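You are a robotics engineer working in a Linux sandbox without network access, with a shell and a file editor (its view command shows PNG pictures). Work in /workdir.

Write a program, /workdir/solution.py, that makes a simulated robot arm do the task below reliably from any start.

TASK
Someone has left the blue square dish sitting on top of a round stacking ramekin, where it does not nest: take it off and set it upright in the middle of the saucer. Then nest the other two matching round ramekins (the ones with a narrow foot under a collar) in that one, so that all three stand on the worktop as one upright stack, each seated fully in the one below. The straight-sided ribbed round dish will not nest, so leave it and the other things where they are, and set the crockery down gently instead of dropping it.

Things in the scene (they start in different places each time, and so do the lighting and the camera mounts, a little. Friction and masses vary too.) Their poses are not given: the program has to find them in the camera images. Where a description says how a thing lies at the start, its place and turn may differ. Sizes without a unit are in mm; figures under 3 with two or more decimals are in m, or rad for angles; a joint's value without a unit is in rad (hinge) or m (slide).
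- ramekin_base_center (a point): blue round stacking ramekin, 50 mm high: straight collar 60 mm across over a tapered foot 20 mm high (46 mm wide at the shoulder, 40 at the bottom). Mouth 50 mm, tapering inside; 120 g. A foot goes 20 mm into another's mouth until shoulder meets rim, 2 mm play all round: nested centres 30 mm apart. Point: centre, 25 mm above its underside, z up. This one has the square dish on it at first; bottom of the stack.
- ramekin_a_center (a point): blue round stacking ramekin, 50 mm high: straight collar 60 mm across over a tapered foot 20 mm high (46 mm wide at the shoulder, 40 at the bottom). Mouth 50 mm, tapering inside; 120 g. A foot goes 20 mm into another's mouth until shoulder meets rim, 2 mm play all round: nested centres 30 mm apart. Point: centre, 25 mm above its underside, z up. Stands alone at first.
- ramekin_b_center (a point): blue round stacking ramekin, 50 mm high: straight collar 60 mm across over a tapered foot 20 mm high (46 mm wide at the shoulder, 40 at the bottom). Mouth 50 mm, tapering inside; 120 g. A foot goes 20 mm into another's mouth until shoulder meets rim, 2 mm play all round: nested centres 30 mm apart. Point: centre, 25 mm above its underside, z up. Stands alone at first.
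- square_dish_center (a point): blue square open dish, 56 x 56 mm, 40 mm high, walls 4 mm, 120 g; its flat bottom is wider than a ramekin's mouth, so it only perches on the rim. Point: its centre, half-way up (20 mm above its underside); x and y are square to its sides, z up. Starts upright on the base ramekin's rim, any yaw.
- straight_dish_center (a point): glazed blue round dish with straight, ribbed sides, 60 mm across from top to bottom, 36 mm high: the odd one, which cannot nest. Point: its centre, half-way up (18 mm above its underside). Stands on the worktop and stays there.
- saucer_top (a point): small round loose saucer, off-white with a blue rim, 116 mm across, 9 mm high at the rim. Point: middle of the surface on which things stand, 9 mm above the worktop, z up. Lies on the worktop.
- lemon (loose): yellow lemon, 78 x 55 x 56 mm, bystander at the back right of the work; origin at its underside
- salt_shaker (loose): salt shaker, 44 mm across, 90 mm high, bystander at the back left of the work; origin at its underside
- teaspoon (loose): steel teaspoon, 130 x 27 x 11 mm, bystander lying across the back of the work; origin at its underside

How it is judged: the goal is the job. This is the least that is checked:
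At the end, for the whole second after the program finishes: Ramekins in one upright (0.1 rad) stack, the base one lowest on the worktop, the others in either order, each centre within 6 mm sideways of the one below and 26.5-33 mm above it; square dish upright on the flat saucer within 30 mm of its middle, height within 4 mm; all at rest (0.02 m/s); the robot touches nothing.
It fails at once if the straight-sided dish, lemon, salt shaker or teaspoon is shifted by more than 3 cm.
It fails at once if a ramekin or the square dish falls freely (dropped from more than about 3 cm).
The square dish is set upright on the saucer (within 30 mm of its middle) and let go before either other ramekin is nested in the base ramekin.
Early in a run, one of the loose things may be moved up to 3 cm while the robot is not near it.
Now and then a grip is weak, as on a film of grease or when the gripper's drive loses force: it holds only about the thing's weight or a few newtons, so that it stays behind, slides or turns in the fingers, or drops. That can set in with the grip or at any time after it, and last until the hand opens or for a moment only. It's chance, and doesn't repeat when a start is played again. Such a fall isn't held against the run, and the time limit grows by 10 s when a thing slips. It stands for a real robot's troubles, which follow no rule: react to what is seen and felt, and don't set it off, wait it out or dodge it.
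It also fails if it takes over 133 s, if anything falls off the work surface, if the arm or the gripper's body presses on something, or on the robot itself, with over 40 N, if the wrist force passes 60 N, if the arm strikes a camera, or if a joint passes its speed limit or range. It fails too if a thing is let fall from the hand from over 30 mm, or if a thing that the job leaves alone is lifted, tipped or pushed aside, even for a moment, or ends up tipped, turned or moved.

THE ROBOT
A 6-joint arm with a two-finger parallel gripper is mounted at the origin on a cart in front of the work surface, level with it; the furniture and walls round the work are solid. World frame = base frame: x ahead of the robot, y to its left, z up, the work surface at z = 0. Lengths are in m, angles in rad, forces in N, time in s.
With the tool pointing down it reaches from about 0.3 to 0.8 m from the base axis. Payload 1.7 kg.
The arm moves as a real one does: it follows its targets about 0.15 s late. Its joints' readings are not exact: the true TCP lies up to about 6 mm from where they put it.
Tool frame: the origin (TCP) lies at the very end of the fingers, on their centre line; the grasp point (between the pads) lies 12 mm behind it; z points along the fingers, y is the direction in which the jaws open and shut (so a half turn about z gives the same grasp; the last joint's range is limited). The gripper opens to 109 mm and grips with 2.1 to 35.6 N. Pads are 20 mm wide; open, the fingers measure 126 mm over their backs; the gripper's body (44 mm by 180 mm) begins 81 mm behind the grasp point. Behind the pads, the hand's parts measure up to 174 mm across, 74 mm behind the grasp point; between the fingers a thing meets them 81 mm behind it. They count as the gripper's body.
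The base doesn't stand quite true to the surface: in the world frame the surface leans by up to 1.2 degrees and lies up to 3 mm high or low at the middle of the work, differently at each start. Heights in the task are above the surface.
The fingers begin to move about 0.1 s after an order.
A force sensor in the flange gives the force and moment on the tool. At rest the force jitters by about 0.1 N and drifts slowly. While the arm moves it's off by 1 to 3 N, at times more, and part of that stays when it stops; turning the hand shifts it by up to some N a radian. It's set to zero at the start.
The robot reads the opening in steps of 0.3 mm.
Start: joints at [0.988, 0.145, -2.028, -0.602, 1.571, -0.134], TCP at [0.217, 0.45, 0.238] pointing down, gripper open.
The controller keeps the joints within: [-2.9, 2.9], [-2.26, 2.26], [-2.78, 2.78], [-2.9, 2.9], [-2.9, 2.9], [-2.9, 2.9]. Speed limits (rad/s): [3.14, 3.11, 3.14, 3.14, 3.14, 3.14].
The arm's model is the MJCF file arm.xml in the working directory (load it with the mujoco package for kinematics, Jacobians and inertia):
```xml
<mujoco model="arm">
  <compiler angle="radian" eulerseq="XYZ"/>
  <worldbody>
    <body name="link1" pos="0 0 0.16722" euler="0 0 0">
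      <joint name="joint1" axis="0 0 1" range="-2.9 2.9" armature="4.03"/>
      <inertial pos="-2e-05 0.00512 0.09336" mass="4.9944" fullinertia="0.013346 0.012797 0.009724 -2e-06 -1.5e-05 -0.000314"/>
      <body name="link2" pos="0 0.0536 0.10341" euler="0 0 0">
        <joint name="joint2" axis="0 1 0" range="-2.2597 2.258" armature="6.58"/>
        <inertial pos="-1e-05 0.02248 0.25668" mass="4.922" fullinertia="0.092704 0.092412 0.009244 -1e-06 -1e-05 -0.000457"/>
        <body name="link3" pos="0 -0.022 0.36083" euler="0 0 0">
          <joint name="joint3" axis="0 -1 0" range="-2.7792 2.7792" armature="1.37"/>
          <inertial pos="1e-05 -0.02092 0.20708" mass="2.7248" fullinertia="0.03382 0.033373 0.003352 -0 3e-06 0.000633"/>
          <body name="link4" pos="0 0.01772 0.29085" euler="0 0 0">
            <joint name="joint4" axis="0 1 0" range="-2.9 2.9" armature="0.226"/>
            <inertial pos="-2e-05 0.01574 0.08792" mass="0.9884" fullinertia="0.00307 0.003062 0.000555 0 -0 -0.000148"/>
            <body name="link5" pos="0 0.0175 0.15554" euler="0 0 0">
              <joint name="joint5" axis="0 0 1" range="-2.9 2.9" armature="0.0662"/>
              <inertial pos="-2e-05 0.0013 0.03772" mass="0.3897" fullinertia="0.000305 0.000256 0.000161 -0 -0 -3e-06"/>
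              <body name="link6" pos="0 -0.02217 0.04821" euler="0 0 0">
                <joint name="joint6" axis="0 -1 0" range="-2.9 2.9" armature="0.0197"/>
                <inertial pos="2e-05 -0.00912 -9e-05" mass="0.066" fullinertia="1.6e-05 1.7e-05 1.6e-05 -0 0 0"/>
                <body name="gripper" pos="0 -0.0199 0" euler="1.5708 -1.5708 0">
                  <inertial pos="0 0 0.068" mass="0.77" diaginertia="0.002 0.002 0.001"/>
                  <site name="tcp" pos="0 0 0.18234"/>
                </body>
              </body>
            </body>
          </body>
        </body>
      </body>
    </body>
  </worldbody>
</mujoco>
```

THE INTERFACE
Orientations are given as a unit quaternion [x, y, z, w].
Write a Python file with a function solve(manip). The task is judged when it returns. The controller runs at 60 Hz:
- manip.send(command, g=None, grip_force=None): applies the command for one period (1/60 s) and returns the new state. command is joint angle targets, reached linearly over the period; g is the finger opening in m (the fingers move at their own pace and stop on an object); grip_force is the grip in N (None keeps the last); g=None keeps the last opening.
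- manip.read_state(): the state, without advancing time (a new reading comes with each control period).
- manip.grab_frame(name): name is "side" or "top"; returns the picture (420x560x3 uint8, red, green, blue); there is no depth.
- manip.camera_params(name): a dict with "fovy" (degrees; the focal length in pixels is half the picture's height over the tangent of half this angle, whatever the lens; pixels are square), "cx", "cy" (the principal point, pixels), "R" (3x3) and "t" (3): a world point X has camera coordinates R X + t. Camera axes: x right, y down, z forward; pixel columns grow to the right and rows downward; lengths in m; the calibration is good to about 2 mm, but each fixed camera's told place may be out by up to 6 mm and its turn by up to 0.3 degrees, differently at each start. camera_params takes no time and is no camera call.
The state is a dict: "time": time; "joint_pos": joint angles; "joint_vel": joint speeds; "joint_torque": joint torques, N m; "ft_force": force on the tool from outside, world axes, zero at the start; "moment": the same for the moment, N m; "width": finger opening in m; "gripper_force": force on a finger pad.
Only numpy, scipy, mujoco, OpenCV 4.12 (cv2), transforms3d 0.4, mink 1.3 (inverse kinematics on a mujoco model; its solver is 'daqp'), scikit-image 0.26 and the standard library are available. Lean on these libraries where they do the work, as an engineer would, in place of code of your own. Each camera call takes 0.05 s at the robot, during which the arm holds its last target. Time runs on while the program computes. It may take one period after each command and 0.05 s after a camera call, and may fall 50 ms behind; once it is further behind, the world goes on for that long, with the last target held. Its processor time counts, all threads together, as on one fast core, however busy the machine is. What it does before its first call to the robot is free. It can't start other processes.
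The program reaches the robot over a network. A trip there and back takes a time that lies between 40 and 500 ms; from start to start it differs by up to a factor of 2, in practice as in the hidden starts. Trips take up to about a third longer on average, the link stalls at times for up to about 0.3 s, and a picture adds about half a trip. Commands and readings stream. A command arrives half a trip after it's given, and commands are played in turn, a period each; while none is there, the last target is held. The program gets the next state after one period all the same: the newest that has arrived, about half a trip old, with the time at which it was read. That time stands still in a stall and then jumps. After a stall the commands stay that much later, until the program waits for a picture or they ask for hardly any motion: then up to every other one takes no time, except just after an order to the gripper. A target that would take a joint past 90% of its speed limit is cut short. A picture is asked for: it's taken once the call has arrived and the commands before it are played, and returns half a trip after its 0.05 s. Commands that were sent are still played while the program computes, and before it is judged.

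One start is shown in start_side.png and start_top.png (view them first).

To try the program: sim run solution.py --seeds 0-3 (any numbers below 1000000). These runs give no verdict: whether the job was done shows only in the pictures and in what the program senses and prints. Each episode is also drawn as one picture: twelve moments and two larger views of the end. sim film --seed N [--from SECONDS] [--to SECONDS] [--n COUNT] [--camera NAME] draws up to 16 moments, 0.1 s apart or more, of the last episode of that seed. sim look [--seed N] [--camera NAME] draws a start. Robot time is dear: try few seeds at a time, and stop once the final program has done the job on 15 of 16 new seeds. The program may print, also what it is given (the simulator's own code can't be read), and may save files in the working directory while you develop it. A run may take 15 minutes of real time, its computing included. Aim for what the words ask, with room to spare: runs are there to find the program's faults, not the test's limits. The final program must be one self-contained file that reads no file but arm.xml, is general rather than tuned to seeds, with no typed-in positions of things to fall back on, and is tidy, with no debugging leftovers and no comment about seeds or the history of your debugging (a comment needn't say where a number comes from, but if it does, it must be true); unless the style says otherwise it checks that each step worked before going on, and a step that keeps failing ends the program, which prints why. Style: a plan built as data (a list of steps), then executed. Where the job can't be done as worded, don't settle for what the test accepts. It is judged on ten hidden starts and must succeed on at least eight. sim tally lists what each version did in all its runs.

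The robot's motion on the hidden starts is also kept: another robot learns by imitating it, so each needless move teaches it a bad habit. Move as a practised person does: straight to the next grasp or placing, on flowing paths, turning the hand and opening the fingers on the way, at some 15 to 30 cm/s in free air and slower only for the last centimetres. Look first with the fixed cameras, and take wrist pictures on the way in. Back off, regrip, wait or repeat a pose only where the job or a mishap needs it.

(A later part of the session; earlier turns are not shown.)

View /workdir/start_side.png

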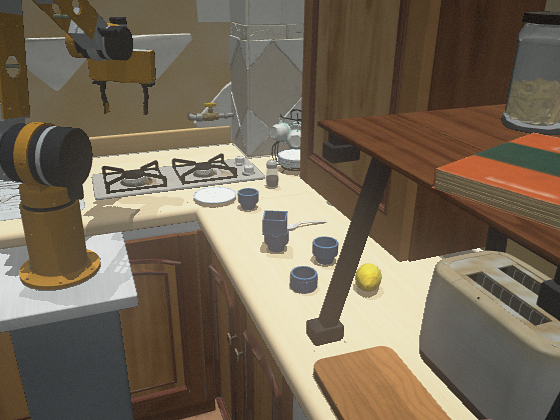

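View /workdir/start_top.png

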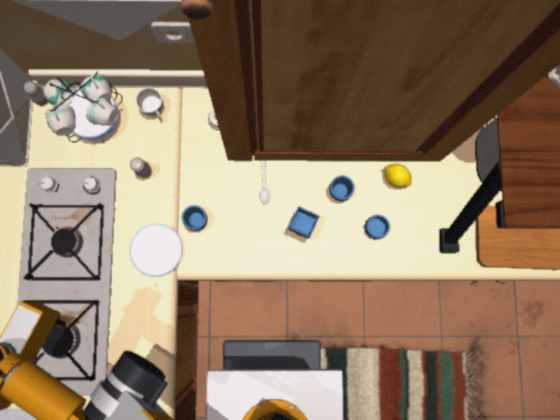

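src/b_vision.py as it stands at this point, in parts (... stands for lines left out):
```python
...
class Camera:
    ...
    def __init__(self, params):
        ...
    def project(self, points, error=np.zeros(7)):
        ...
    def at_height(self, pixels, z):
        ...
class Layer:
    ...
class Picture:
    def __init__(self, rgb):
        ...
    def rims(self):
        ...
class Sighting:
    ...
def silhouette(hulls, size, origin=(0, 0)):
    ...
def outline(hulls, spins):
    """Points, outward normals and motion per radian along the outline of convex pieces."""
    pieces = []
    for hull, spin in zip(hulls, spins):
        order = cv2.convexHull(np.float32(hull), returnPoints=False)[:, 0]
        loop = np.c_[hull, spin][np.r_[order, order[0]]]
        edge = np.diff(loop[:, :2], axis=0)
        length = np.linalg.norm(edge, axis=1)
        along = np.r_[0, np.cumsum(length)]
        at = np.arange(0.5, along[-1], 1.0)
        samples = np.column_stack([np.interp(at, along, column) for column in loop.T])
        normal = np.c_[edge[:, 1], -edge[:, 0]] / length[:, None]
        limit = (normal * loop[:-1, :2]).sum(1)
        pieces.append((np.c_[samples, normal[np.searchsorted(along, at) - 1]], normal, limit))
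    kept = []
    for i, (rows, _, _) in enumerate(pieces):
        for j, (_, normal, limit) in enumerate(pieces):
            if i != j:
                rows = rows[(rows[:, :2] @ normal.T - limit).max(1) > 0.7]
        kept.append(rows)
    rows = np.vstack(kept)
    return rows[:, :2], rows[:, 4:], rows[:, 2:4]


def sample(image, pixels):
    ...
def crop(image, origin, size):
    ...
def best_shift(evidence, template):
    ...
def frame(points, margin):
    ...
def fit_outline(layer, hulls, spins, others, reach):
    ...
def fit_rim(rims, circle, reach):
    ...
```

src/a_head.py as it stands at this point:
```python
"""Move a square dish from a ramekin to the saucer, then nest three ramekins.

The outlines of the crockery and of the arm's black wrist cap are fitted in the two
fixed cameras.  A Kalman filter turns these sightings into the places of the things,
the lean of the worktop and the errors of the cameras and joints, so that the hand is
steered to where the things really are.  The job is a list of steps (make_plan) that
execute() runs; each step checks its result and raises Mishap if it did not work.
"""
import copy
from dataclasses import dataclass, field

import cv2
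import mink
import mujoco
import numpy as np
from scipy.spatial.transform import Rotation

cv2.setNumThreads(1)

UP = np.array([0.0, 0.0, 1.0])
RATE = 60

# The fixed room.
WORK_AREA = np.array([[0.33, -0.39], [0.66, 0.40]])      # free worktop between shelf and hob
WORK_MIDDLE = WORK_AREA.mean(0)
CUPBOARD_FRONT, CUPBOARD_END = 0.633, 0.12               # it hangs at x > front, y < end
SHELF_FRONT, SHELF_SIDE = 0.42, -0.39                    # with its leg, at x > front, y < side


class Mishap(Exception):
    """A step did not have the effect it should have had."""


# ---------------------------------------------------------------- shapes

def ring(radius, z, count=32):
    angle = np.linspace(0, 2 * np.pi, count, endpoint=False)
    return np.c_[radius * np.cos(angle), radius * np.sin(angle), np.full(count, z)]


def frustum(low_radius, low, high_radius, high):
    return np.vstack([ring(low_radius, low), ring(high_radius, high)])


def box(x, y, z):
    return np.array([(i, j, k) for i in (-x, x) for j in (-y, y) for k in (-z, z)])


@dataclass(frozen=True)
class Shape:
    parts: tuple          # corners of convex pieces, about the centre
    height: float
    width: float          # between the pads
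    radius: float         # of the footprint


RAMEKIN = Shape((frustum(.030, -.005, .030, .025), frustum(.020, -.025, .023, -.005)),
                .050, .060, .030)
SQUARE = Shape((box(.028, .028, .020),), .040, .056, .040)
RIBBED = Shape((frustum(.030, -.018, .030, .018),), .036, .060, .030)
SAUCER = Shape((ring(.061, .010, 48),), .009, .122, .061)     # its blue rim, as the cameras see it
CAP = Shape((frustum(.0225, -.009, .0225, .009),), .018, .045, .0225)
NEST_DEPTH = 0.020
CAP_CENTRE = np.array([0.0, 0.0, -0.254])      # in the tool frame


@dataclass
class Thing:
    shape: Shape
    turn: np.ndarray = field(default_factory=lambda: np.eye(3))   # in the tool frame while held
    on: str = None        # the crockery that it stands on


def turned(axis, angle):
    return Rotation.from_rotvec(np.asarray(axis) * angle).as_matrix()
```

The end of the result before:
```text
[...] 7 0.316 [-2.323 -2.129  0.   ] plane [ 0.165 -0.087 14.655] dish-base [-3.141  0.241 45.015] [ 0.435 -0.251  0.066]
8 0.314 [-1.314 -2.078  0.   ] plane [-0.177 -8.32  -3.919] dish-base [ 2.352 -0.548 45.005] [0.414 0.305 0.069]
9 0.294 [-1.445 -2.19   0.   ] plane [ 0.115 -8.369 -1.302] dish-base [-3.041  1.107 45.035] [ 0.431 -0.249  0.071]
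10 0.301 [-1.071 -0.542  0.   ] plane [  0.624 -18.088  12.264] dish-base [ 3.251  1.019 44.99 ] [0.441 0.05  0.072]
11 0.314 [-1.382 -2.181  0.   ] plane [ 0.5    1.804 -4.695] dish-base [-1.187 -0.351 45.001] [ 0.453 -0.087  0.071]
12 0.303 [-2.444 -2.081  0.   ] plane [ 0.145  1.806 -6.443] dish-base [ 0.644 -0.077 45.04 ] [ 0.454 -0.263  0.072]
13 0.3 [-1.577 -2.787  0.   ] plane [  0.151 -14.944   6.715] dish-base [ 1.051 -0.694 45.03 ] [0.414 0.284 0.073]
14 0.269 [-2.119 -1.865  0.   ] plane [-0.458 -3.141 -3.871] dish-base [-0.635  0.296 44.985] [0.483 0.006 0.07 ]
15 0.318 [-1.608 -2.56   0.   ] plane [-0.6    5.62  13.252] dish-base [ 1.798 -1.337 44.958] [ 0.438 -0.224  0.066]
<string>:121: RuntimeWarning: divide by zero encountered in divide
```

```bash
cd /workdir; sed -i 's|normal = np.c_\[edge\[:, 1\], -edge\[:, 0\]\] / length\[:, None\]|normal = np.c_[edge[:, 1], -edge[:, 0]] / (length[:, None] + 1e-9)|' src/b_vision.py
cat > src/d_motion.py <<'E'
# ---------------------------------------------------------------- the arm
# A pose is (x, y, z, yaw, pitch): the TCP, the heading of the line along which the jaws
# shut, and the hand's lean about that line (0 when it points straight down).

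POINTING_DOWN = np.array([[0.0, 1.0, 0.0], [1.0, 0.0, 0.0], [0.0, 0.0, -1.0]])
SMOOTHING = np.hanning(31) / np.hanning(31).sum()     # rounds a route's corners over half a second
TURN_SPEED = 1.5


def tool_turn(yaw, pitch):
    yaw, pitch = np.broadcast_arrays(yaw, pitch)
    return (Rotation.from_rotvec(yaw[..., None] * UP).as_matrix() @ POINTING_DOWN
            @ Rotation.from_rotvec(pitch[..., None] * [0, 1, 0]).as_matrix())


class Kinematics:
    def __init__(self):
        self.model = mujoco.MjModel.from_xml_path("arm.xml")
        self.config = mink.Configuration(self.model)
        self.task = mink.FrameTask("tcp", "site", position_cost=1.0, orientation_cost=0.5)

    def hand(self, joints):
        self.config.update(np.array(joints))
        data, jac = self.config.data, np.zeros((6, 6))
        mujoco.mj_jacSite(self.model, data, jac[:3], jac[3:], 0)
        return Hand(data.site_xpos[0].copy(), data.site_xmat[0].reshape(3, 3).copy(), jac)

    def joints(self, pose, guess, rounds=2):
        turn = mink.SO3.from_matrix(tool_turn(*pose[3:]))
        self.task.set_target(mink.SE3.from_rotation_and_translation(turn, pose[:3]))
        self.config.update(np.array(guess))
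        for _ in range(rounds):
            self.config.integrate_inplace(mink.solve_ik(self.config, [self.task], 1.0, "daqp", 1e-8), 1.0)
        return self.config.q


class Arm:
    def __init__(self, manip, kinematics):
        self.manip, self.kinematics = manip, kinematics
        self.state = manip.read_state()
        self.joints = np.array(self.state["joint_pos"])
        hand = self.hand()
        self.pose = np.r_[hand.pos, np.arctan2(hand.rot[1, 1], hand.rot[0, 1]), 0.0]
        self.opening = None
        self.lift_forces = deque(maxlen=8)

    def hand(self):
        return self.kinematics.hand(self.state["joint_pos"])

    def lift_force(self):
        """The upward force on the tool, averaged over the last few readings."""
        return np.mean(self.lift_forces)

    def send(self, pose=None):
        if pose is not None:
            self.pose, self.joints = pose, self.kinematics.joints(pose, self.joints, rounds=1)
        self.state = self.manip.send(self.joints, self.opening, GRIP_FORCE)
        self.lift_forces.append(self.state["ft_force"][2])

    def hold(self, seconds, until=lambda: False):
        """Stay where it is; says whether the condition came true in that time."""
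        for _ in range(round(seconds * RATE)):
            self.send()
            if until():
                return True
        return False

    def has_arrived(self):
        return np.linalg.norm(self.hand().pos - self.pose[:3]) < 0.0006

    def follow(self, route, stop=lambda: False):
        """Flow through (pose, speed) waypoints; brakes early, and says so, if `stop` comes true."""
        poses = np.array([self.pose] + [pose for pose, _ in route])
        legs = np.diff(poses, axis=0)
        spans = np.maximum(np.linalg.norm(legs[:, :3], axis=1) / [speed for _, speed in route],
                           np.abs(legs[:, 3:]).max(1) / TURN_SPEED)
        times = np.r_[0, np.cumsum(spans + 1e-6)]
        ticks = np.arange(1, times[-1] * RATE + 1) / RATE
        recent = deque([self.pose] * len(SMOOTHING), maxlen=len(SMOOTHING))
        ahead = deque(np.column_stack([np.interp(ticks, times, column) for column in poses.T]))
        stopped, tail = False, len(SMOOTHING) - 2
        while ahead or tail:
            tail -= not ahead
            recent.append(ahead.popleft() if ahead else recent[-1])
            self.send(SMOOTHING @ np.array(recent))
            if not stopped and stop():
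                stopped = True
                ahead.clear()
        return stopped

    def aim(self, pose, joint_error):
        """The pose to command for the TCP to be truly at `pose`."""
        joints = self.joints
        for between in np.linspace(self.pose, pose, 6)[1:]:
            joints = self.kinematics.joints(between, joints)
        return pose - np.r_[self.kinematics.hand(joints).jac[:3] @ joint_error, 0, 0]


# ---------------------------------------------------------------- keeping clear

OPENING = 0.088
GRIP_FORCE = 15.0
GRASP_POINT = np.array([0.0, 0.0, -0.012])
BYSTANDER_HEIGHT = 0.09
FINGER_POINTS = np.array([(x, side * (OPENING / 2 + out), -back) for x in (-.01, .01) for side in (-1, 1)
                          for out, back in ((0, 0), (.009, 0), (.009, .03), (.017, .055), (.04, .086))])
BODY_POINTS = np.vstack([[(x, y, -back) for x in (-.022, .022) for y in np.linspace(-.09, .09, 7)
                          for back in (.093, .17)], ring(.03, -.26, 8)])


def obstacles(scene, but):
    """Upright cylinders (x, y, radius, top) round all that the hand could knock."""
    rows = [(*scene.centre(name)[:2], thing.shape.radius, scene.top_of(name))
            for name, thing in scene.things.items() if name not in but]
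    return np.array(rows + [(*point, 0.006, BYSTANDER_HEIGHT) for point in scene.bystanders])


def hand_points(poses, local):
    return poses[:, None, :3] + local @ tool_turn(poses[:, 3], poses[:, 4]).transpose(0, 2, 1)


def room_clearance(poses):
    x, y, _ = hand_points(poses, BODY_POINTS).transpose(2, 0, 1)
    return np.minimum(np.maximum(CUPBOARD_FRONT - x, y - CUPBOARD_END),
                      np.maximum(SHELF_FRONT - x, y - SHELF_SIDE)).min(1)


def thing_clearance(poses, cylinders):
    points = hand_points(poses, np.vstack([FINGER_POINTS, BODY_POINTS]))[:, :, None]
    across = np.hypot(points[..., 0] - cylinders[:, 0], points[..., 1] - cylinders[:, 1]) - cylinders[:, 2]
    return np.maximum(across, points[..., 2] - cylinders[:, 3]).min((1, 2))


def best_pose(start, poses, cylinders):
    """Of the candidate poses, the one with room round the hand that takes the least turning."""
    poses = poses[np.abs(np.arctan2(poses[:, 1], poses[:, 0]) - poses[:, 3] - np.pi / 2) < 2.4]   # last joint's range
    room = np.min([room_clearance(start + part * (poses - start)) for part in (0.2, 0.4, 0.6, 0.8, 1.0)], axis=0)
    near = cylinders[np.linalg.norm(cylinders[:, :2] - poses[0, :2], axis=1) < 0.2].reshape(-1, 4)
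    free = thing_clearance(poses, near) if len(near) else np.ones(len(poses))
    cost = (np.abs(poses[:, 3] - start[3]) ** 2 + 6 * np.abs(poses[:, 4])
            + 0.7 * np.cos(poses[:, 3]) ** 2              # jaws along y hide least from the side camera
            + (np.maximum(0.022 - room, 0) / 0.005) ** 2 + (np.maximum(0.020 - free, 0) / 0.006) ** 2)
    best = np.argmin(cost)
    if min(room[best], free[best]) < 0.002:
        raise Mishap("there is no room for the hand")
    return poses[best]


def arch(start, goal, cylinders, hang, speed):
    """Waypoints up, over whatever is on the way, and down; `hang` is the load's depth below the TCP."""
    parts = np.linspace(0, 1, 25)
    line = start + parts[:, None] * (goal - start)
    below = np.linalg.norm(line[:, None, :2] - cylinders[:, :2], axis=2) < cylinders[:, 2] + 0.065
    need = (below * cylinders[:, 3]).max(1).clip(0.01) + hang + 0.022
    need[[0, -1]] = np.maximum(need[[0, -1]], [start[2], goal[2]])
    route, at = [(np.r_[start[:2], need[0], start[3:]], 0.18)], 0
    while at < len(parts) - 1:                         # a taut string over the heights needed
        slopes = (need[at + 1:] - need[at]) / (parts[at + 1:] - parts[at])
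        at += 1 + np.flatnonzero(slopes > slopes.max() - 1e-9)[-1]
        route.append((np.r_[line[at, :2], need[at], line[at, 3:]], speed))
    return route + [(goal, 0.14)]


E
cat > src/e_job.py <<'E'
# ---------------------------------------------------------------- the steps

TRAVEL_SPEED, CARRY_SPEED = 0.29, 0.24
GRIP_DEPTH = 0.012           # of the grasp point below a thing's rim
TOUCH_FORCE = 1.0
TRIES = 4


class Job:
    def __init__(self, manip):
        kinematics = Kinematics()
        self.manip = manip
        self.arm = Arm(manip, kinematics)
        self.cameras = {view: Camera(manip.camera_params(view)) for view in ("top", "side")}
        self.scene = None
        self.seen = set()        # things seen since the last grasp

    def picture(self, view):
        picture = Picture(self.manip.grab_frame(view))
        self.arm.state = self.manip.read_state()
        return picture

    def look(self, *views):
        self.arm.hold(0.15)
        seen = set()
        for view in views:
            picture = self.picture(view)
            self.scene.hand = self.arm.hand()
            seen |= self.scene.update(view, picture)
        self.seen |= seen
        return seen

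    def aim(self, pose):
        return self.arm.aim(pose, self.scene.belief.part("joints"))

    def has_lost_hold(self):
        return self.arm.state["width"] < self.scene.things[self.scene.held].shape.width - 0.005

    def survey(self):
        pictures = {view: self.picture(view) for view in self.cameras}
        self.scene = survey(self.cameras, pictures, self.arm.hand())

    def grasp_pose(self, name):
        scene = self.scene
        shape, turn = scene.things[name].shape, scene.turn(name)
        if shape is SQUARE:
            yaws = np.arctan2(turn[1, 0], turn[0, 0]) + np.pi / 2 * np.arange(-5, 5)
        else:
            yaws = self.arm.pose[3] + 0.1 * np.arange(-16, 17)
        yaw, pitch = (grid.ravel() for grid in np.meshgrid(yaws, 0.12 * np.arange(-4, 5)))
        point = scene.centre(name) + turn[:, 2] * (shape.height / 2 - GRIP_DEPTH)
        poses = np.c_[point - tool_turn(yaw, pitch) @ GRASP_POINT, yaw, pitch]
        return self.aim(best_pose(self.arm.pose, poses, obstacles(scene, [name, scene.things[name].on])))

    def seat_pose(self, name, support, yaws):
        """The pose that puts the held thing upright in the middle of its support."""
        scene = self.scene
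        axis = scene.things[name].turn[:, 2]
        pitch = np.full(len(yaws), np.arctan2(axis[0], -axis[2]))
        centre = scene.centre(support) + UP * scene.rise(name, support)
        poses = np.c_[centre - tool_turn(yaws, pitch) @ scene.belief.part(name), yaws, pitch]
        return self.aim(best_pose(self.arm.pose, poses, obstacles(scene, [name, support, scene.things[support].on])))

    def pick(self, name):
        arm, scene = self.arm, self.scene
        arm.opening = OPENING
        goal = self.grasp_pose(name)
        if name not in self.seen:                      # it may have been moved: look before reaching down
            above = np.r_[goal[:2], scene.top_of(name) + 0.025, goal[3:]]
            arm.follow(arch(arm.pose, above, obstacles(scene, []), 0.0, TRAVEL_SPEED))
            self.look("top", "side")
            goal = self.grasp_pose(name)
            route = [(goal + np.r_[UP * 0.04, 0, 0], 0.12), (goal, 0.12)]
        else:
            route = arch(arm.pose, goal, obstacles(scene, []), 0.0, TRAVEL_SPEED)
        arm.follow(route)

        width = scene.things[name].shape.width
        self.seen.clear()
        arm.opening = 0.0
        self.look("top")
        arm.hold(1.2, until=lambda: arm.state["gripper_force"] > 0.6 * GRIP_FORCE)
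        if abs(arm.state["width"] - width) > 0.003:
            raise Mishap(f"the jaws closed to {arm.state['width'] * 1000:.0f} mm, not {width * 1000:.0f} mm")
        scene.hand = arm.hand()
        scene.grasp(name)

    def place(self, name, support):
        arm, scene = self.arm, self.scene
        hang = scene.belief.part(name)[2] + scene.things[name].shape.height / 2
        seat = self.seat_pose(name, support, arm.pose[3] + 0.1 * np.arange(-16, 17))
        above = np.r_[seat[:2], scene.top_of(support) + hang + 0.016, seat[3:]]
        if arm.follow(arch(arm.pose, above, obstacles(scene, [name]), hang, CARRY_SPEED), self.has_lost_hold):
            raise Mishap("it slipped out of the fingers")
        self.look("top", "side")
        if self.has_lost_hold():
            raise Mishap("it slipped out of the fingers")

        seat = self.seat_pose(name, support, seat[3:4])
        arm.hold(0.1)
        free_force = arm.lift_force()

        def touches():
            return arm.lift_force() > free_force + TOUCH_FORCE

        def raised(height):
            return seat + np.r_[UP * height, 0, 0]

        mouth = arm.pose[2] - seat[2] - 0.008
        arm.follow([(raised(mouth), 0.05), (raised(0.005), 0.06), (raised(-0.0005), 0.025)])
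        if not arm.hold(0.45, until=touches):
            arm.follow([(raised(-0.007), 0.005)], touches)
        scene.hand = arm.hand()
        gap = scene.gap(name, support)
        print("touch", name, round(gap * 1000, 2), round(arm.lift_force() - free_force, 2))
        if self.has_lost_hold() or not touches() or abs(gap) > 0.007:
            raise Mishap(f"it did not come to rest on the {support}")

        arm.opening = OPENING
        scene.release()
        scene.things[name].on = support
        scene.rests(name, support, 0.0008)
        arm.hold(0.15)
        self.look("side")
        arm.hold(1.0, until=lambda: arm.state["width"] > OPENING - 0.01)

    def leave(self):
        arm = self.arm
        arm.follow([(arm.pose + np.r_[UP * 0.07, 0, 0], 0.18)])
        self.look("side")


def solve(manip):
    job = Job(manip)
    job.survey()
    scene = job.scene
    first, second = sorted("ab", key=lambda n: np.linalg.norm(scene.centre(n) - scene.centre("saucer")))
    for name, support in (("dish", "saucer"), (first, "base"), (second, first)):
        job.pick(name)
        job.place(name, support)
    job.leave()
E
sed -i 's/^import copy$/import copy\nfrom collections import deque/' src/a_head.py
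cat > src/z_dev.py <<'E'


import pickle, time, traceback
np.set_printoptions(linewidth=200, suppress=True, precision=2)
class _Rec:
    def __init__(s, m): s.m=m; s.log=[]; s.frames=[]; s.ev=[]; s.t=0
    def send(s, q, g=None, f=None):
        q,g,f=_tamper(s,q,g,f)
        st=s.m.send(q,g,f); s.log.append((np.array(q),g,st)); s.t=st['time']; return st
    def read_state(s): return s.m.read_state()
    def camera_params(s,n): return s.m.camera_params(n)
    def grab_frame(s,n):
        im=s.m.grab_frame(n); st=s.m.read_state(); s.t=st['time']; s.frames.append((n,im,st)); return im
def _tamper(s,q,g,f): return q,g,f
_solve=solve
def solve(manip):
    r=_Rec(manip); keep={}
    acc,mhm,upd=Scene.accept,Scene.may_have_moved,Scene.update
    line=[]
    def accept(self,view,names,s,gate=4.0):
        ok=acc(self,view,names,s,gate); line.append('%s(%.1f,%.1f|%.2f%s)%s'%('+'.join(names),*s.shift,s.share,' a%.2f/%.2f'%(s.angle,s.angle_sd) if names==[self.held] else '','' if ok else 'REJ')); return ok
    def update(self,view,pic):
        line.clear(); before=copy.deepcopy(self); o=upd(self,view,pic); r.ev.append((len(r.frames)-1,before,copy.deepcopy(self)))
        L=' '.join(line)
        if _VERB or 'REJ' in L: print('  %.1f %s %s'%(r.t,view,L), 'hand',self.belief.part(self.held)*1e3 if self.held else '')
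        return o
    Scene.accept=accept; Scene.update=update
    try: _solve(r)
    except Exception: print(traceback.format_exc())
    finally: Scene.accept=acc; Scene.update=upd
    if r.ev:
        sc=r.ev[-1][2]; print('end %.1f'%r.t,{n:(sc.centre(n)*1e3).round(1).tolist() for n in sc.things})
    ev=[(i,)+tuple({'x':s.belief.x,'blocks':s.belief.blocks,'P':s.belief.P,'held':s.held,'hand':vars(s.hand),'things':{n:(t.turn,t.on) for n,t in s.things.items()}} for s in (a,b)) for i,a,b in r.ev]
    name='/workdir/data/r_%d.pkl'%time.time_ns(); print(name)
    pickle.dump({'log':r.log,'frames':r.frames,'ev':ev,'par':{c:manip.camera_params(c) for c in('top','side')}},open(name,'wb'))
_VERB=True
E
cat > build.sh <<'E'
cd /workdir; cat src/[a-e]_*.py > solution.py; cat solution.py src/z_dev.py > devrun.py
E
sh build.sh; sim run devrun.py --seeds 1
```

```text
seed 1: ran (25.2 s, 0.1 s of it while the program computed)
  peaks (forces smoothed over 0.04 s; joint_speed as a share of its limit): {'wrist_N': 9.63, 'joint_speed': 0.41}
  printed:
      4.4 top cap(-4.9,0.9|0.88) base+dish(0.5,-0.1|0.34) a(-0.0,0.0|0.99) b(-0.0,-0.1|1.00) ribbed(-0.1,0.1|0.82) saucer(0.0,0.0|1.00) hand 
      4.7 side cap(0.5,-1.6|0.80) base+dish(-0.1,-0.1|0.77) b(-0.7,4.0|0.85)REJ b(-0.7,4.0|0.85) ribbed(0.1,-0.1|0.47) hand 
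      6.2 top cap(0.1,0.0|0.93) base+dish(0.1,-0.3|0.37) a(0.0,0.0|0.98) b(-0.5,-0.1|1.00) ribbed(-0.1,0.1|0.85) saucer(0.0,0.0|1.00) hand 
      9.3 top cap(1.6,0.7|0.95) base(-0.4,-0.2|1.00) a(0.0,-0.0|1.00) b(-0.1,-0.0|1.00) ribbed(-0.0,0.0|0.89) hand [ 0.74  0.   -3.63]
      9.7 side cap(-0.2,0.3|0.63) base(0.0,0.2|1.00) dish(-0.7,0.1|0.79 a0.00/0.02) a(0.1,-0.1|0.90) b(0.1,0.2|0.85) ribbed(0.0,-0.1|0.84) hand [-0.31 -0.04 -3.53]
    touch dish 0.96 1.22
      11.5 side cap(0.1,0.2|0.64) base(-0.0,0.1|1.00) dish(0.2,-0.1|0.57) a(0.1,-0.1|0.90) b(0.0,0.2|0.85) ribbed(0.0,-0.1|0.84) hand 
      13.8 top cap(0.3,-0.3|0.82) base(-0.1,-0.0|1.00) dish(-1.1,-0.7|0.93) b(-0.1,0.0|1.00) ribbed(-0.0,0.1|0.88) saucer(-0.0,-0.0|1.00) hand 
      17.6 top cap(-0.4,0.1|0.90) dish(-0.2,-0.2|0.93) b(-0.1,0.0|1.00) ribbed(-0.0,0.1|0.86) saucer(0.0,-0.0|1.00) hand [-1.36  0.    1.22]
      18.0 side cap(0.7,-0.1|0.76) base(-0.0,-0.1|0.77) a(0.1,-0.8|0.29 a-0.03/0.02) ribbed(0.1,-0.0|0.53) hand [-1.33 -0.08  0.52]
    touch a -0.4 4.5
      21.2 side cap(0.3,0.0|0.74) base+a(-0.1,0.1|0.59) ribbed(-0.5,-0.9|0.20) hand 
      23.6 top cap(0.2,0.4|0.95) base+a(0.4,0.1|1.00) dish(-0.1,-0.1|0.94) ribbed(-0.1,0.3|0.51) saucer(-0.0,-0.0|1.00) hand 
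    Traceback (most recent call last):
      File "/workdir/devrun.py", line 866, in solve
        try: _solve(r)
             ~~~~~~^^^
      File "/workdir/devrun.py", line 836, in solve
        job.pick(name)
        ~~~~~~~~^^^^^^
      File "/workdir/devrun.py", line 781, in pick
        raise Mishap(f"the jaws closed to {arm.state['width'] * 1000:.0f} mm, not {width * 1000:.0f} mm")
    program.Mishap: the jaws closed to 56 mm, not 60 mm
    
    end 23.7 {'base': [406.8, -276.2, 26.2], 'dish': [570.1, 152.4, 27.3], 'saucer': [568.5, 150.0, 2.9], 'a': [406.8, -277.1, 56.1], 'b': [484.8, -49.4, 24.5], 'ribbed': [491.3, -144.3, 17.9]}
    /workdir/data/r_1799218292588001784.pkl
seed 1 drawn, picture: /workdir/pics/film_18_1.png
1 run
```

View /workdir/pics/film_18_1.png

```bash
cd /workdir; cat > rv.py <<'E'
import sys,pickle,glob,cv2,numpy as np
exec(open('solution.py').read())
np.set_printoptions(linewidth=220,suppress=True,precision=2)
def load(a):
    return pickle.load(open([f for f in sorted(glob.glob('data/r_*')) if a in f][-1] if not a.startswith('-') else sorted(glob.glob('data/r_*'))[int(a)],'rb'))
def scene_of(r,s):
    sc=Scene({c:Camera(r['par'][c]) for c in('top','side')},Hand(**s['hand']));sc.belief.x=s['x'].copy();sc.belief.P=s['P'].copy();sc.belief.blocks=s['blocks'];sc.held=s['held']
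    sc.things={n:Thing({'dish':SQUARE,'saucer':SAUCER,'ribbed':RIBBED}.get(n,RAMEKIN),t,o) for n,(t,o) in s['things'].items()};return sc
def draw(sc,view,rgb,k=3):
    im=cv2.resize(rgb[...,::-1],None,fx=k,fy=k,interpolation=cv2.INTER_CUBIC)
    for n in sc.things:
        H=sc.hulls(view,[n]);p,_,_=outline(H,H)
        for u in p[::2]: cv2.circle(im,tuple(np.int32((u+.5)*k-.5)),1,(0,0,255) if n=='ribbed' else (0,200,0),-1)
    return im
if __name__=='__main__':
  r=load(sys.argv[1])
  if sys.argv[2]=='log':
    K=Kinematics()
    for q,g,s in r['log'][::int(sys.argv[5]) if len(sys.argv)>5 else 4]:
        if float(sys.argv[3])<=s['time']<=float(sys.argv[4]): print('%.2f'%s['time'],K.hand(q).pos*1e3,K.hand(s['joint_pos']).pos*1e3,s['ft_force'],s['moment'],g,'%.1f %.1f'%(s['width']*1e3,s['gripper_force']))
  else:
    v=sys.argv[2];T=[]
    for i,a,b in r['ev']:
        n,im,st=r['frames'][i]
        if n==v:
            t=draw(scene_of(r,b),v,im);t=t[400:1000,540:1040] if v=='side' else t[420:900,330:1330];t=t.copy();cv2.putText(t,'%.1f'%st['time'],(5,25),0,.8,(0,0,255),2);T.append(t)
    c=4 if v=='side' else 2
    T=T[-(12 if v=='side' else 8):]
    while len(T)%c:T.append(T[0]*0)
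    cv2.imwrite('m1.png',np.vstack([np.hstack(T[i:i+c]) for i in range(0,len(T),c)]))
E
python rv.py -1 side; python rv.py -1 log 18 25 3
```

View /workdir/m1.png

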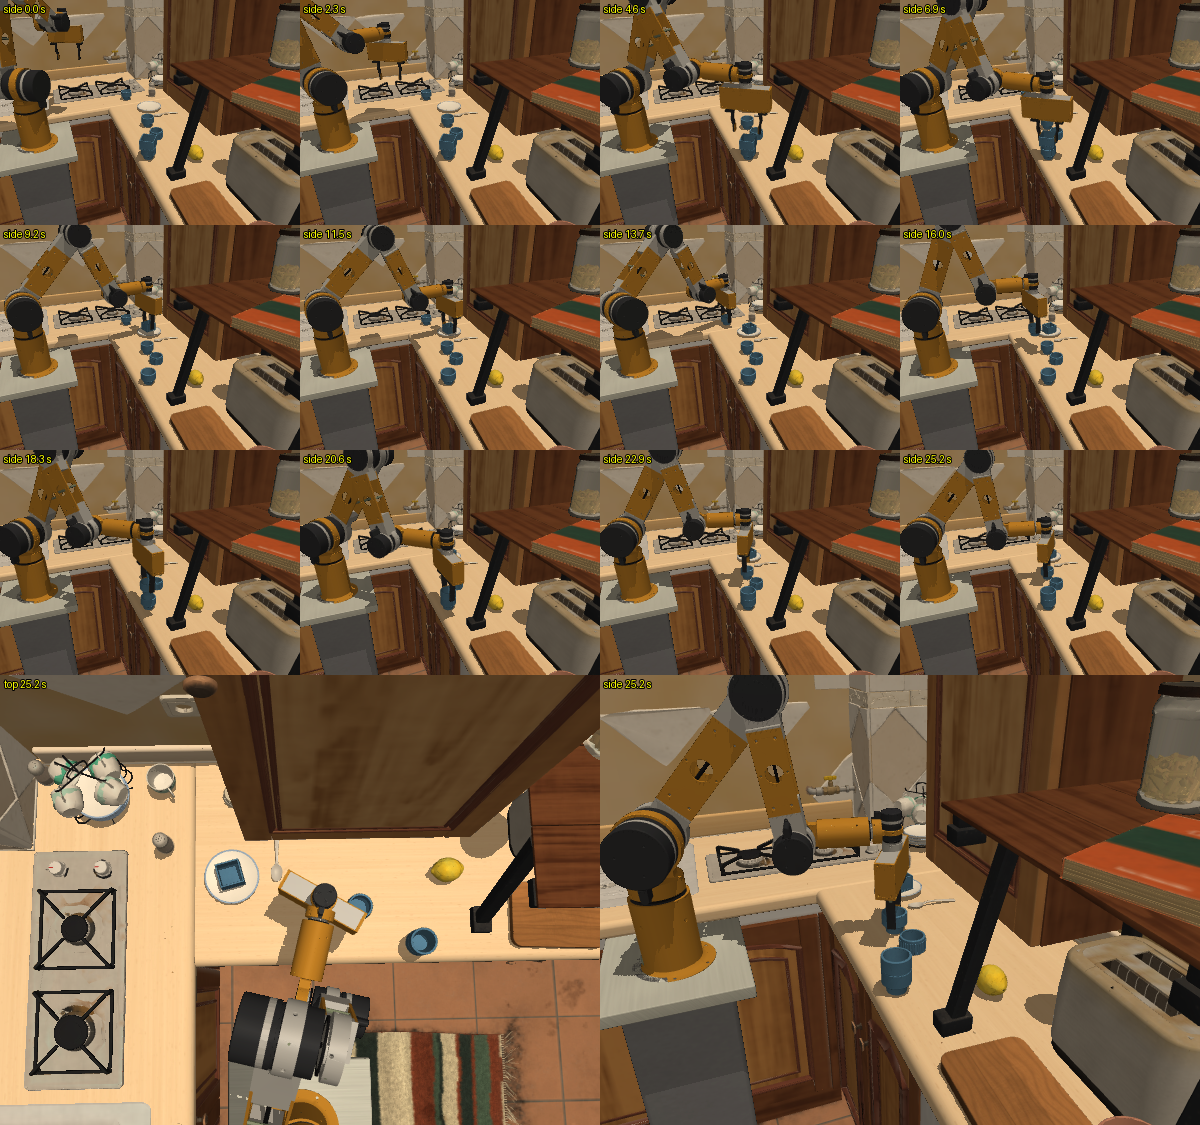

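```text
18.02 [ 407.92 -279.4    93.22] [ 407.85 -279.28   93.16] [-4.4   0.09 -1.08] [-0.    0.03 -0.  ] 0.0 58.2 15.0
18.08 [ 407.92 -279.4    93.22] [ 407.87 -279.27   93.14] [-4.18  0.03 -1.1 ] [-0.    0.02 -0.01] 0.0 58.2 15.0
18.14 [ 407.92 -279.4    93.21] [ 407.87 -279.28   93.14] [-4.34 -0.12 -1.25] [-0.01  0.04 -0.02] 0.0 58.2 15.0
18.19 [ 407.92 -279.4    93.15] [ 407.87 -279.28   93.13] [-4.37 -0.05 -0.98] [-0.01  0.01 -0.03] 0.0 58.2 15.0
18.23 [ 407.91 -279.41   92.92] [ 407.86 -279.29   93.13] [-4.41  0.02 -1.07] [-0.01  0.02 -0.02] 0.0 58.2 15.0
18.29 [ 407.88 -279.44   92.37] [ 407.86 -279.29   93.12] [-4.38 -0.08 -1.15] [-0.03  0.02 -0.02] 0.0 58.2 15.0
18.34 [ 407.82 -279.47   91.36] [ 407.86 -279.3    93.12] [-4.21  0.16 -1.06] [-0.01  0.03 -0.01] 0.0 58.2 15.0
18.38 [ 407.75 -279.53   89.83] [ 407.86 -279.3    93.12] [-4.45  0.3  -0.99] [-0.02  0.03 -0.01] 0.0 58.2 15.0
18.43 [ 407.67 -279.59   87.79] [ 407.86 -279.3    93.11] [-4.53 -0.09 -1.21] [-0.01  0.03 -0.02] 0.0 58.2 15.0
18.48 [ 407.59 -279.64   85.35] [ 407.85 -279.3    93.09] [-4.42 -0.01 -1.02] [-0.    0.02 -0.02] 0.0 58.2 15.0
18.53 [ 407.54 -279.68   82.63] [ 407.82 -279.28   92.99] [-4.37  0.02 -0.71] [-0.01  0.03 -0.02] 0.0 58.2 15.0
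18.59 [ 407.5  -279.71   79.76] [ 407.72 -279.2    92.62] [-4.4   0.07 -1.03] [ 0.    0.03 -0.02] 0.0 58.2 15.0
18.63 [ 407.48 -279.72   76.82] [ 407.54 -279.08   92.02] [-4.11 -0.07 -0.85] [-0.02  0.03 -0.02] 0.0 58.2 15.0
18.69 [ 407.48 -279.72   73.84] [ 407.6  -279.21   91.07] [-4.03 -0.35 -0.95] [-0.01  0.04 -0.02] 0.0 58.2 15.0
18.73 [ 407.48 -279.72   70.88] [ 408.01 -279.66   90.42] [-4.34 -0.82 -0.85] [-0.02  0.03 -0.03] 0.0 58.2 15.0
18.78 [ 407.48 -279.72   68.03] [ 408.5  -280.22   89.17] [-4.94 -0.02 -0.77] [-0.02  0.04 -0.02] 0.0 58.2 15.0
18.82 [ 407.48 -279.73   65.41] [ 408.86 -280.66   87.7 ] [-4.26 -0.39 -0.64] [-0.01  0.02 -0.04] 0.0 58.2 15.0
18.88 [ 407.48 -279.73   63.09] [ 409.21 -281.1    85.05] [-4.3  -0.74 -0.39] [-0.03  0.01 -0.02] 0.0 58.2 15.0
18.93 [ 407.48 -279.73   61.13] [ 409.05 -281.04   82.6 ] [-4.28 -0.47 -0.56] [-0.02  0.03 -0.02] 0.0 58.2 15.0
18.98 [ 407.48 -279.73   59.54] [ 408.54 -280.64   78.73] [-4.63 -0.22 -0.97] [-0.01  0.03 -0.03] 0.0 58.2 15.0
19.03 [ 407.48 -279.73   58.31] [ 408.16 -280.31   75.41] [-4.8  -0.57 -0.92] [-0.02  0.03 -0.02] 0.0 58.2 15.0
19.07 [ 407.48 -279.73   57.41] [ 407.94 -280.11   72.74] [-4.51 -0.86 -1.22] [-0.02  0.04 -0.02] 0.0 58.2 15.0
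19.13 [ 407.48 -279.73   56.79] [ 407.74 -279.93   69.23] [-4.51 -0.8  -1.11] [-0.01  0.03 -0.02] 0.0 58.2 15.0
19.18 [ 407.48 -279.73   56.42] [ 407.62 -279.83   66.46] [-4.9  -0.64 -1.03] [-0.02  0.02 -0.01] 0.0 58.2 15.0
19.23 [ 407.48 -279.73   56.23] [ 407.54 -279.73   63.98] [-3.77 -0.62 -1.13] [ 0.03 -0.01 -0.02] 0.0 58.2 15.0
19.29 [ 407.48 -279.73   56.17] [ 407.49 -279.68   61.56] [-3.65 -0.14 -1.51] [ 0.03 -0.03 -0.02] 0.0 58.2 15.0
19.34 [ 407.48 -279.73   56.16] [ 407.48 -279.67   59.9 ] [-4.05 -0.13 -1.27] [ 0.02 -0.03 -0.  ] 0.0 58.2 15.0
19.38 [ 407.48 -279.73   56.16] [ 407.47 -279.67   58.81] [-3.78 -0.33 -1.08] [ 0.03 -0.04 -0.01] 0.0 58.2 15.0
19.44 [ 407.48 -279.73   56.16] [ 407.49 -279.69   57.7 ] [-3.96 -0.32 -1.17] [ 0.02 -0.04 -0.03] 0.0 58.2 15.0
19.47 [ 407.48 -279.73   56.16] [ 407.5  -279.7    57.36] [-4.17 -0.62 -0.96] [ 0.01 -0.04 -0.04] 0.0 58.2 15.0
19.52 [ 407.48 -279.73   56.16] [ 407.53 -279.72   56.8 ] [-4.11 -0.73 -1.13] [ 0.03 -0.03 -0.02] 0.0 58.2 15.0
19.57 [ 407.48 -279.73   56.16] [ 407.56 -279.75   56.56] [-3.98 -0.27 -0.9 ] [ 0.02 -0.04 -0.04] 0.0 58.2 15.0
19.63 [ 407.48 -279.73   56.16] [ 407.62 -279.8    56.5 ] [-4.32 -0.27 -0.73] [ 0.05 -0.02 -0.03] 0.0 58.2 15.0
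19.68 [ 407.48 -279.73   56.16] [ 407.64 -279.82   56.5 ] [-4.48 -0.29 -0.81] [ 0.04 -0.01 -0.01] 0.0 58.2 15.0
19.74 [ 407.48 -279.73   56.16] [ 407.64 -279.82   56.51] [-4.45 -0.39 -0.56] [ 0.05 -0.   -0.02] 0.0 58.2 15.0
19.79 [ 407.48 -279.73   56.16] [ 407.64 -279.82   56.5 ] [-4.3  -0.23 -0.84] [ 0.04 -0.02 -0.04] 0.0 58.2 15.0
19.84 [ 407.48 -279.73   56.16] [ 407.64 -279.82   56.49] [-4.37 -0.4  -0.42] [ 0.04 -0.02 -0.03] 0.0 58.2 15.0
19.87 [ 407.48 -279.73   56.16] [ 407.64 -279.82   56.48] [-4.26 -0.21 -0.45] [ 0.04 -0.01 -0.03] 0.0 58.2 15.0
19.93 [ 407.48 -279.73   56.15] [ 407.65 -279.83   56.45] [-4.39 -0.31 -0.  ] [ 0.04 -0.01 -0.04] 0.0 58.2 15.0
19.99 [ 407.48 -279.73   56.1 ] [ 407.65 -279.83   56.44] [-4.31 -0.38  0.09] [ 0.03 -0.01 -0.04] 0.0 58.2 15.0
20.04 [ 407.48 -279.73   56.02] [ 407.65 -279.83   56.42] [-4.48 -0.46  0.45] [ 0.03 -0.02 -0.02] 0.0 58.2 15.0
20.08 [ 407.48 -279.73   55.89] [ 407.65 -279.83   56.42] [-4.34 -0.36  0.47] [ 0.03 -0.   -0.03] 0.0 58.2 15.0
20.14 [ 407.48 -279.73   55.72] [ 407.65 -279.83   56.4 ] [-4.44 -0.45  0.62] [ 0.01 -0.02 -0.03] 0.0 58.2 15.0
20.18 [ 407.48 -279.73   55.55] [ 407.65 -279.84   56.4 ] [-4.31 -0.52  0.59] [ 0.01 -0.02 -0.03] 0.0 58.2 15.0
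20.24 [ 407.48 -279.73   55.39] [ 407.65 -279.84   56.39] [-4.35 -0.48  0.83] [ 0.01  0.   -0.02] 0.0 58.2 15.0
20.29 [ 407.48 -279.73   55.28] [ 407.66 -279.84   56.37] [-4.35 -0.17  1.13] [ 0.02  0.   -0.03] 0.0 58.2 15.0
20.34 [ 407.48 -279.73   55.21] [ 407.68 -279.86   56.35] [-4.42 -0.04  1.79] [ 0.04  0.03 -0.03] 0.0 58.2 15.0
20.38 [ 407.48 -279.73   55.18] [ 407.7  -279.88   56.33] [-4.35  0.11  2.68] [ 0.08  0.06 -0.02] 0.0 58.2 15.0
20.43 [ 407.48 -279.73   55.17] [ 407.74 -279.91   56.31] [-4.58  0.5   3.25] [ 0.13  0.12 -0.03] 0.0 58.2 15.0
20.48 [ 407.48 -279.73   55.16] [ 407.82 -279.97   56.27] [-5.06  0.83  4.82] [ 0.27  0.16 -0.05] 0.0 58.2 15.0
20.52 [ 407.48 -279.73   55.16] [ 407.89 -280.02   56.24] [-5.19  1.33  6.42] [ 0.34  0.21 -0.04] 0.088 58.2 15.0
20.58 [ 407.48 -279.73   55.16] [ 407.98 -280.09   56.21] [-5.84  1.66  7.92] [ 0.48  0.27 -0.02] 0.088 58.2 15.0
20.63 [ 407.48 -279.73   55.16] [ 408.04 -280.13   56.19] [-5.83  2.07  8.85] [ 0.58  0.34 -0.04] 0.088 58.2 15.0
20.69 [ 407.48 -279.73   55.16] [ 408.09 -280.19   56.19] [-5.85  1.66  8.85] [ 0.52  0.33 -0.03] 0.088 58.2 15.0
20.73 [ 407.48 -279.73   55.16] [ 408.11 -280.2    56.19] [-6.13  2.    9.57] [ 0.6   0.38 -0.02] 0.088 58.2 15.0
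20.78 [ 407.48 -279.73   55.16] [ 408.12 -280.21   56.18] [-6.22  1.97  9.53] [ 0.62  0.38 -0.03] 0.088 58.2 15.0
21.22 [ 407.48 -279.73   55.17] [ 407.65 -279.85   55.19] [-4.22 -0.58  0.55] [-0.02  0.03 -0.03] 0.088 88.0 0.0
21.27 [ 407.48 -279.73   55.27] [ 407.65 -279.85   55.19] [-4.31 -0.48  0.49] [-0.03  0.04 -0.03] 0.088 88.0 0.0
21.32 [ 407.48 -279.73   55.84] [ 407.65 -279.85   55.19] [-4.32 -0.58  0.34] [-0.02  0.03 -0.04] 0.088 88.0 0.0
21.37 [ 407.48 -279.73   57.4 ] [ 407.65 -279.85   55.19] [-4.11 -0.49  0.32] [ 0.01  0.02 -0.03] 0.088 88.0 0.0
21.43 [ 407.48 -279.72   60.44] [ 407.65 -279.85   55.19] [-4.26 -0.57  0.43] [-0.01  0.02 -0.04] 0.088 88.0 0.0
21.48 [ 407.48 -279.72   65.24] [ 407.65 -279.85   55.19] [-4.27 -0.39  0.48] [-0.01  0.02 -0.02] 0.088 88.0 0.0
21.52 [ 407.5  -279.64   71.68] [ 407.65 -279.85   55.19] [-4.29 -0.57  0.4 ] [-0.01  0.04 -0.03] 0.088 88.0 0.0
21.56 [ 407.7  -279.06   79.13] [ 407.65 -279.85   55.19] [-4.34 -0.56  0.41] [-0.02  0.03 -0.03] 0.088 88.0 0.0
21.62 [ 408.33 -277.22   86.56] [ 407.65 -279.85   55.19] [-4.49 -0.41  0.46] [-0.02  0.03 -0.03] 0.088 88.0 0.0
21.67 [ 409.68 -273.31   92.95] [ 407.35 -279.58   54.85] [-4.36 -0.69  0.59] [-0.03  0.01 -0.03] 0.088 88.0 0.0
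21.73 [ 411.92 -266.81   97.68] [ 406.4  -278.72   54.74] [-4.47 -0.89 -0.06] [ 0.01  0.02 -0.03] 0.088 88.0 0.0
21.77 [ 415.07 -257.64  100.67] [ 405.8  -278.17   56.75] [-3.75 -0.58 -0.88] [-0.03  0.02 -0.02] 0.088 88.0 0.0
21.82 [ 418.98 -246.23  102.17] [ 405.41 -277.82   61.02] [-4.32 -0.36 -0.07] [-0.02  0.02 -0.03] 0.088 88.0 0.0
21.88 [ 423.41 -233.36  102.62] [ 405.05 -277.48   66.93] [-4.18 -1.05 -0.5 ] [-0.01  0.03 -0.02] 0.088 88.0 0.0
21.93 [ 428.08 -219.83  102.39] [ 404.65 -277.06   73.8 ] [-4.96 -1.31 -0.97] [-0.04  0.05 -0.02] 0.088 88.0 0.0
21.98 [ 432.78 -206.2   101.65] [ 404.95 -275.79   81.08] [-5.24 -1.6  -0.8 ] [-0.05  0.06 -0.02] 0.088 88.0 0.0
22.01 [ 437.46 -192.61  100.35] [ 405.92 -274.1    85.86] [-4.87 -0.89 -0.58] [-0.05  0.08 -0.03] 0.088 88.0 0.0
22.07 [ 442.12 -179.09   98.48] [ 409.41 -269.19   93.59] [-3.95 -1.43  0.07] [-0.06  0.06 -0.03] 0.088 88.0 0.0
22.12 [ 446.77 -165.62   96.09] [ 414.25 -260.94   99.33] [-4.47 -1.32 -0.12] [-0.08  0.03 -0.02] 0.088 88.0 0.0
22.18 [ 451.4  -152.18   93.34] [ 418.33 -250.7   101.76] [-5.02 -0.55 -0.03] [-0.04  0.04 -0.03] 0.088 88.0 0.0
22.21 [ 456.03 -138.75   90.41] [ 421.06 -242.71  102.37] [-4.43 -0.82  0.63] [-0.05  0.02 -0.03] 0.088 88.0 0.0
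22.27 [ 460.65 -125.34   87.44] [ 425.58 -227.19  101.74] [-3.76 -0.42  0.34] [-0.03  0.03 -0.03] 0.088 88.0 0.0
22.32 [ 465.28 -111.92   84.46] [ 429.87 -210.76   99.74] [-5.01 -0.38 -0.98] [ 0.02  0.03 -0.03] 0.088 88.0 0.0
22.37 [469.86 -98.64  81.44] [ 433.65 -199.43   99.11] [-6.17 -0.23 -0.25] [-0.01  0.02 -0.05] 0.088 88.0 0.0
22.42 [474.22 -86.01  78.23] [ 438.91 -186.25   98.87] [-5.32 -0.74 -0.  ] [ 0.    0.04 -0.06] 0.088 88.0 0.0
22.47 [478.1  -74.79  74.59] [ 443.97 -173.19   97.73] [-5.15 -0.17  1.13] [ 0.01  0.01 -0.05] 0.088 88.0 0.0
22.52 [481.23 -65.75  70.3 ] [ 449.23 -158.36   95.22] [-5.85 -0.44  0.63] [-0.01  0.02 -0.05] 0.088 88.0 0.0
22.57 [483.46 -59.3   65.24] [ 453.65 -145.58   92.5 ] [-5.13  0.98  0.51] [-0.02  0.03 -0.05] 0.088 88.0 0.0
22.62 [484.81 -55.4   59.41] [ 457.95 -132.46   89.41] [-6.19 -0.15  0.77] [-0.02  0.01 -0.06] 0.088 88.0 0.0
22.67 [485.46 -53.53  52.98] [ 461.06 -121.18   86.42] [-5.7  -0.68  0.72] [-0.    0.02 -0.04] 0.088 88.0 0.0
22.72 [485.66 -52.93  46.33] [ 464.23 -107.55   82.46] [-6.48 -0.4   0.35] [ 0.01  0.05 -0.06] 0.088 88.0 0.0
22.77 [485.69 -52.85  40.02] [468.39 -92.62  78.13] [-5.62  1.11  0.96] [ 0.02  0.03 -0.07] 0.088 88.0 0.0
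22.82 [485.7  -52.85  34.6 ] [471.69 -83.1   75.24] [-5.92  1.02  0.54] [ 0.03  0.02 -0.08] 0.088 88.0 0.0
22.86 [485.7  -52.85  30.44] [474.77 -74.81  72.15] [-5.27  2.07  1.09] [ 0.05 -0.   -0.06] 0.088 88.0 0.0
22.92 [485.7  -52.85  27.66] [478.18 -65.66  67.05] [-5.6   1.83  0.64] [ 0.05  0.01 -0.06] 0.088 88.0 0.0
22.97 [485.7  -52.85  26.12] [480.13 -60.26  61.82] [-5.91  2.    0.87] [ 0.04  0.01 -0.06] 0.088 88.0 0.0
23.01 [485.7  -52.85  25.49] [481.1  -57.36  56.87] [-5.8   1.9   1.09] [ 0.03  0.03 -0.06] 0.088 88.0 0.0
23.07 [485.7  -52.85  25.33] [481.68 -55.15  49.36] [-6.04  1.89  0.34] [ 0.02  0.01 -0.06] 0.088 88.0 0.0
23.12 [485.7  -52.85  25.32] [481.62 -54.28  41.75] [-6.57  1.31 -0.58] [ 0.01  0.02 -0.08] 0.0 88.0 0.0
23.18 [485.7  -52.85  25.32] [481.31 -54.    35.79] [-5.65  1.36  0.05] [ 0.    0.03 -0.06] 0.0 88.0 0.0
23.22 [485.7  -52.85  25.32] [481.02 -53.9   31.6 ] [-5.43  0.96 -0.1 ] [-0.    0.03 -0.05] 0.0 88.0 0.0
23.65 [485.7  -52.85  25.32] [485.64 -53.06  26.08] [-6.52  1.18  0.23] [ 0.13 -0.12 -0.05] 0.0 58.2 0.9
```

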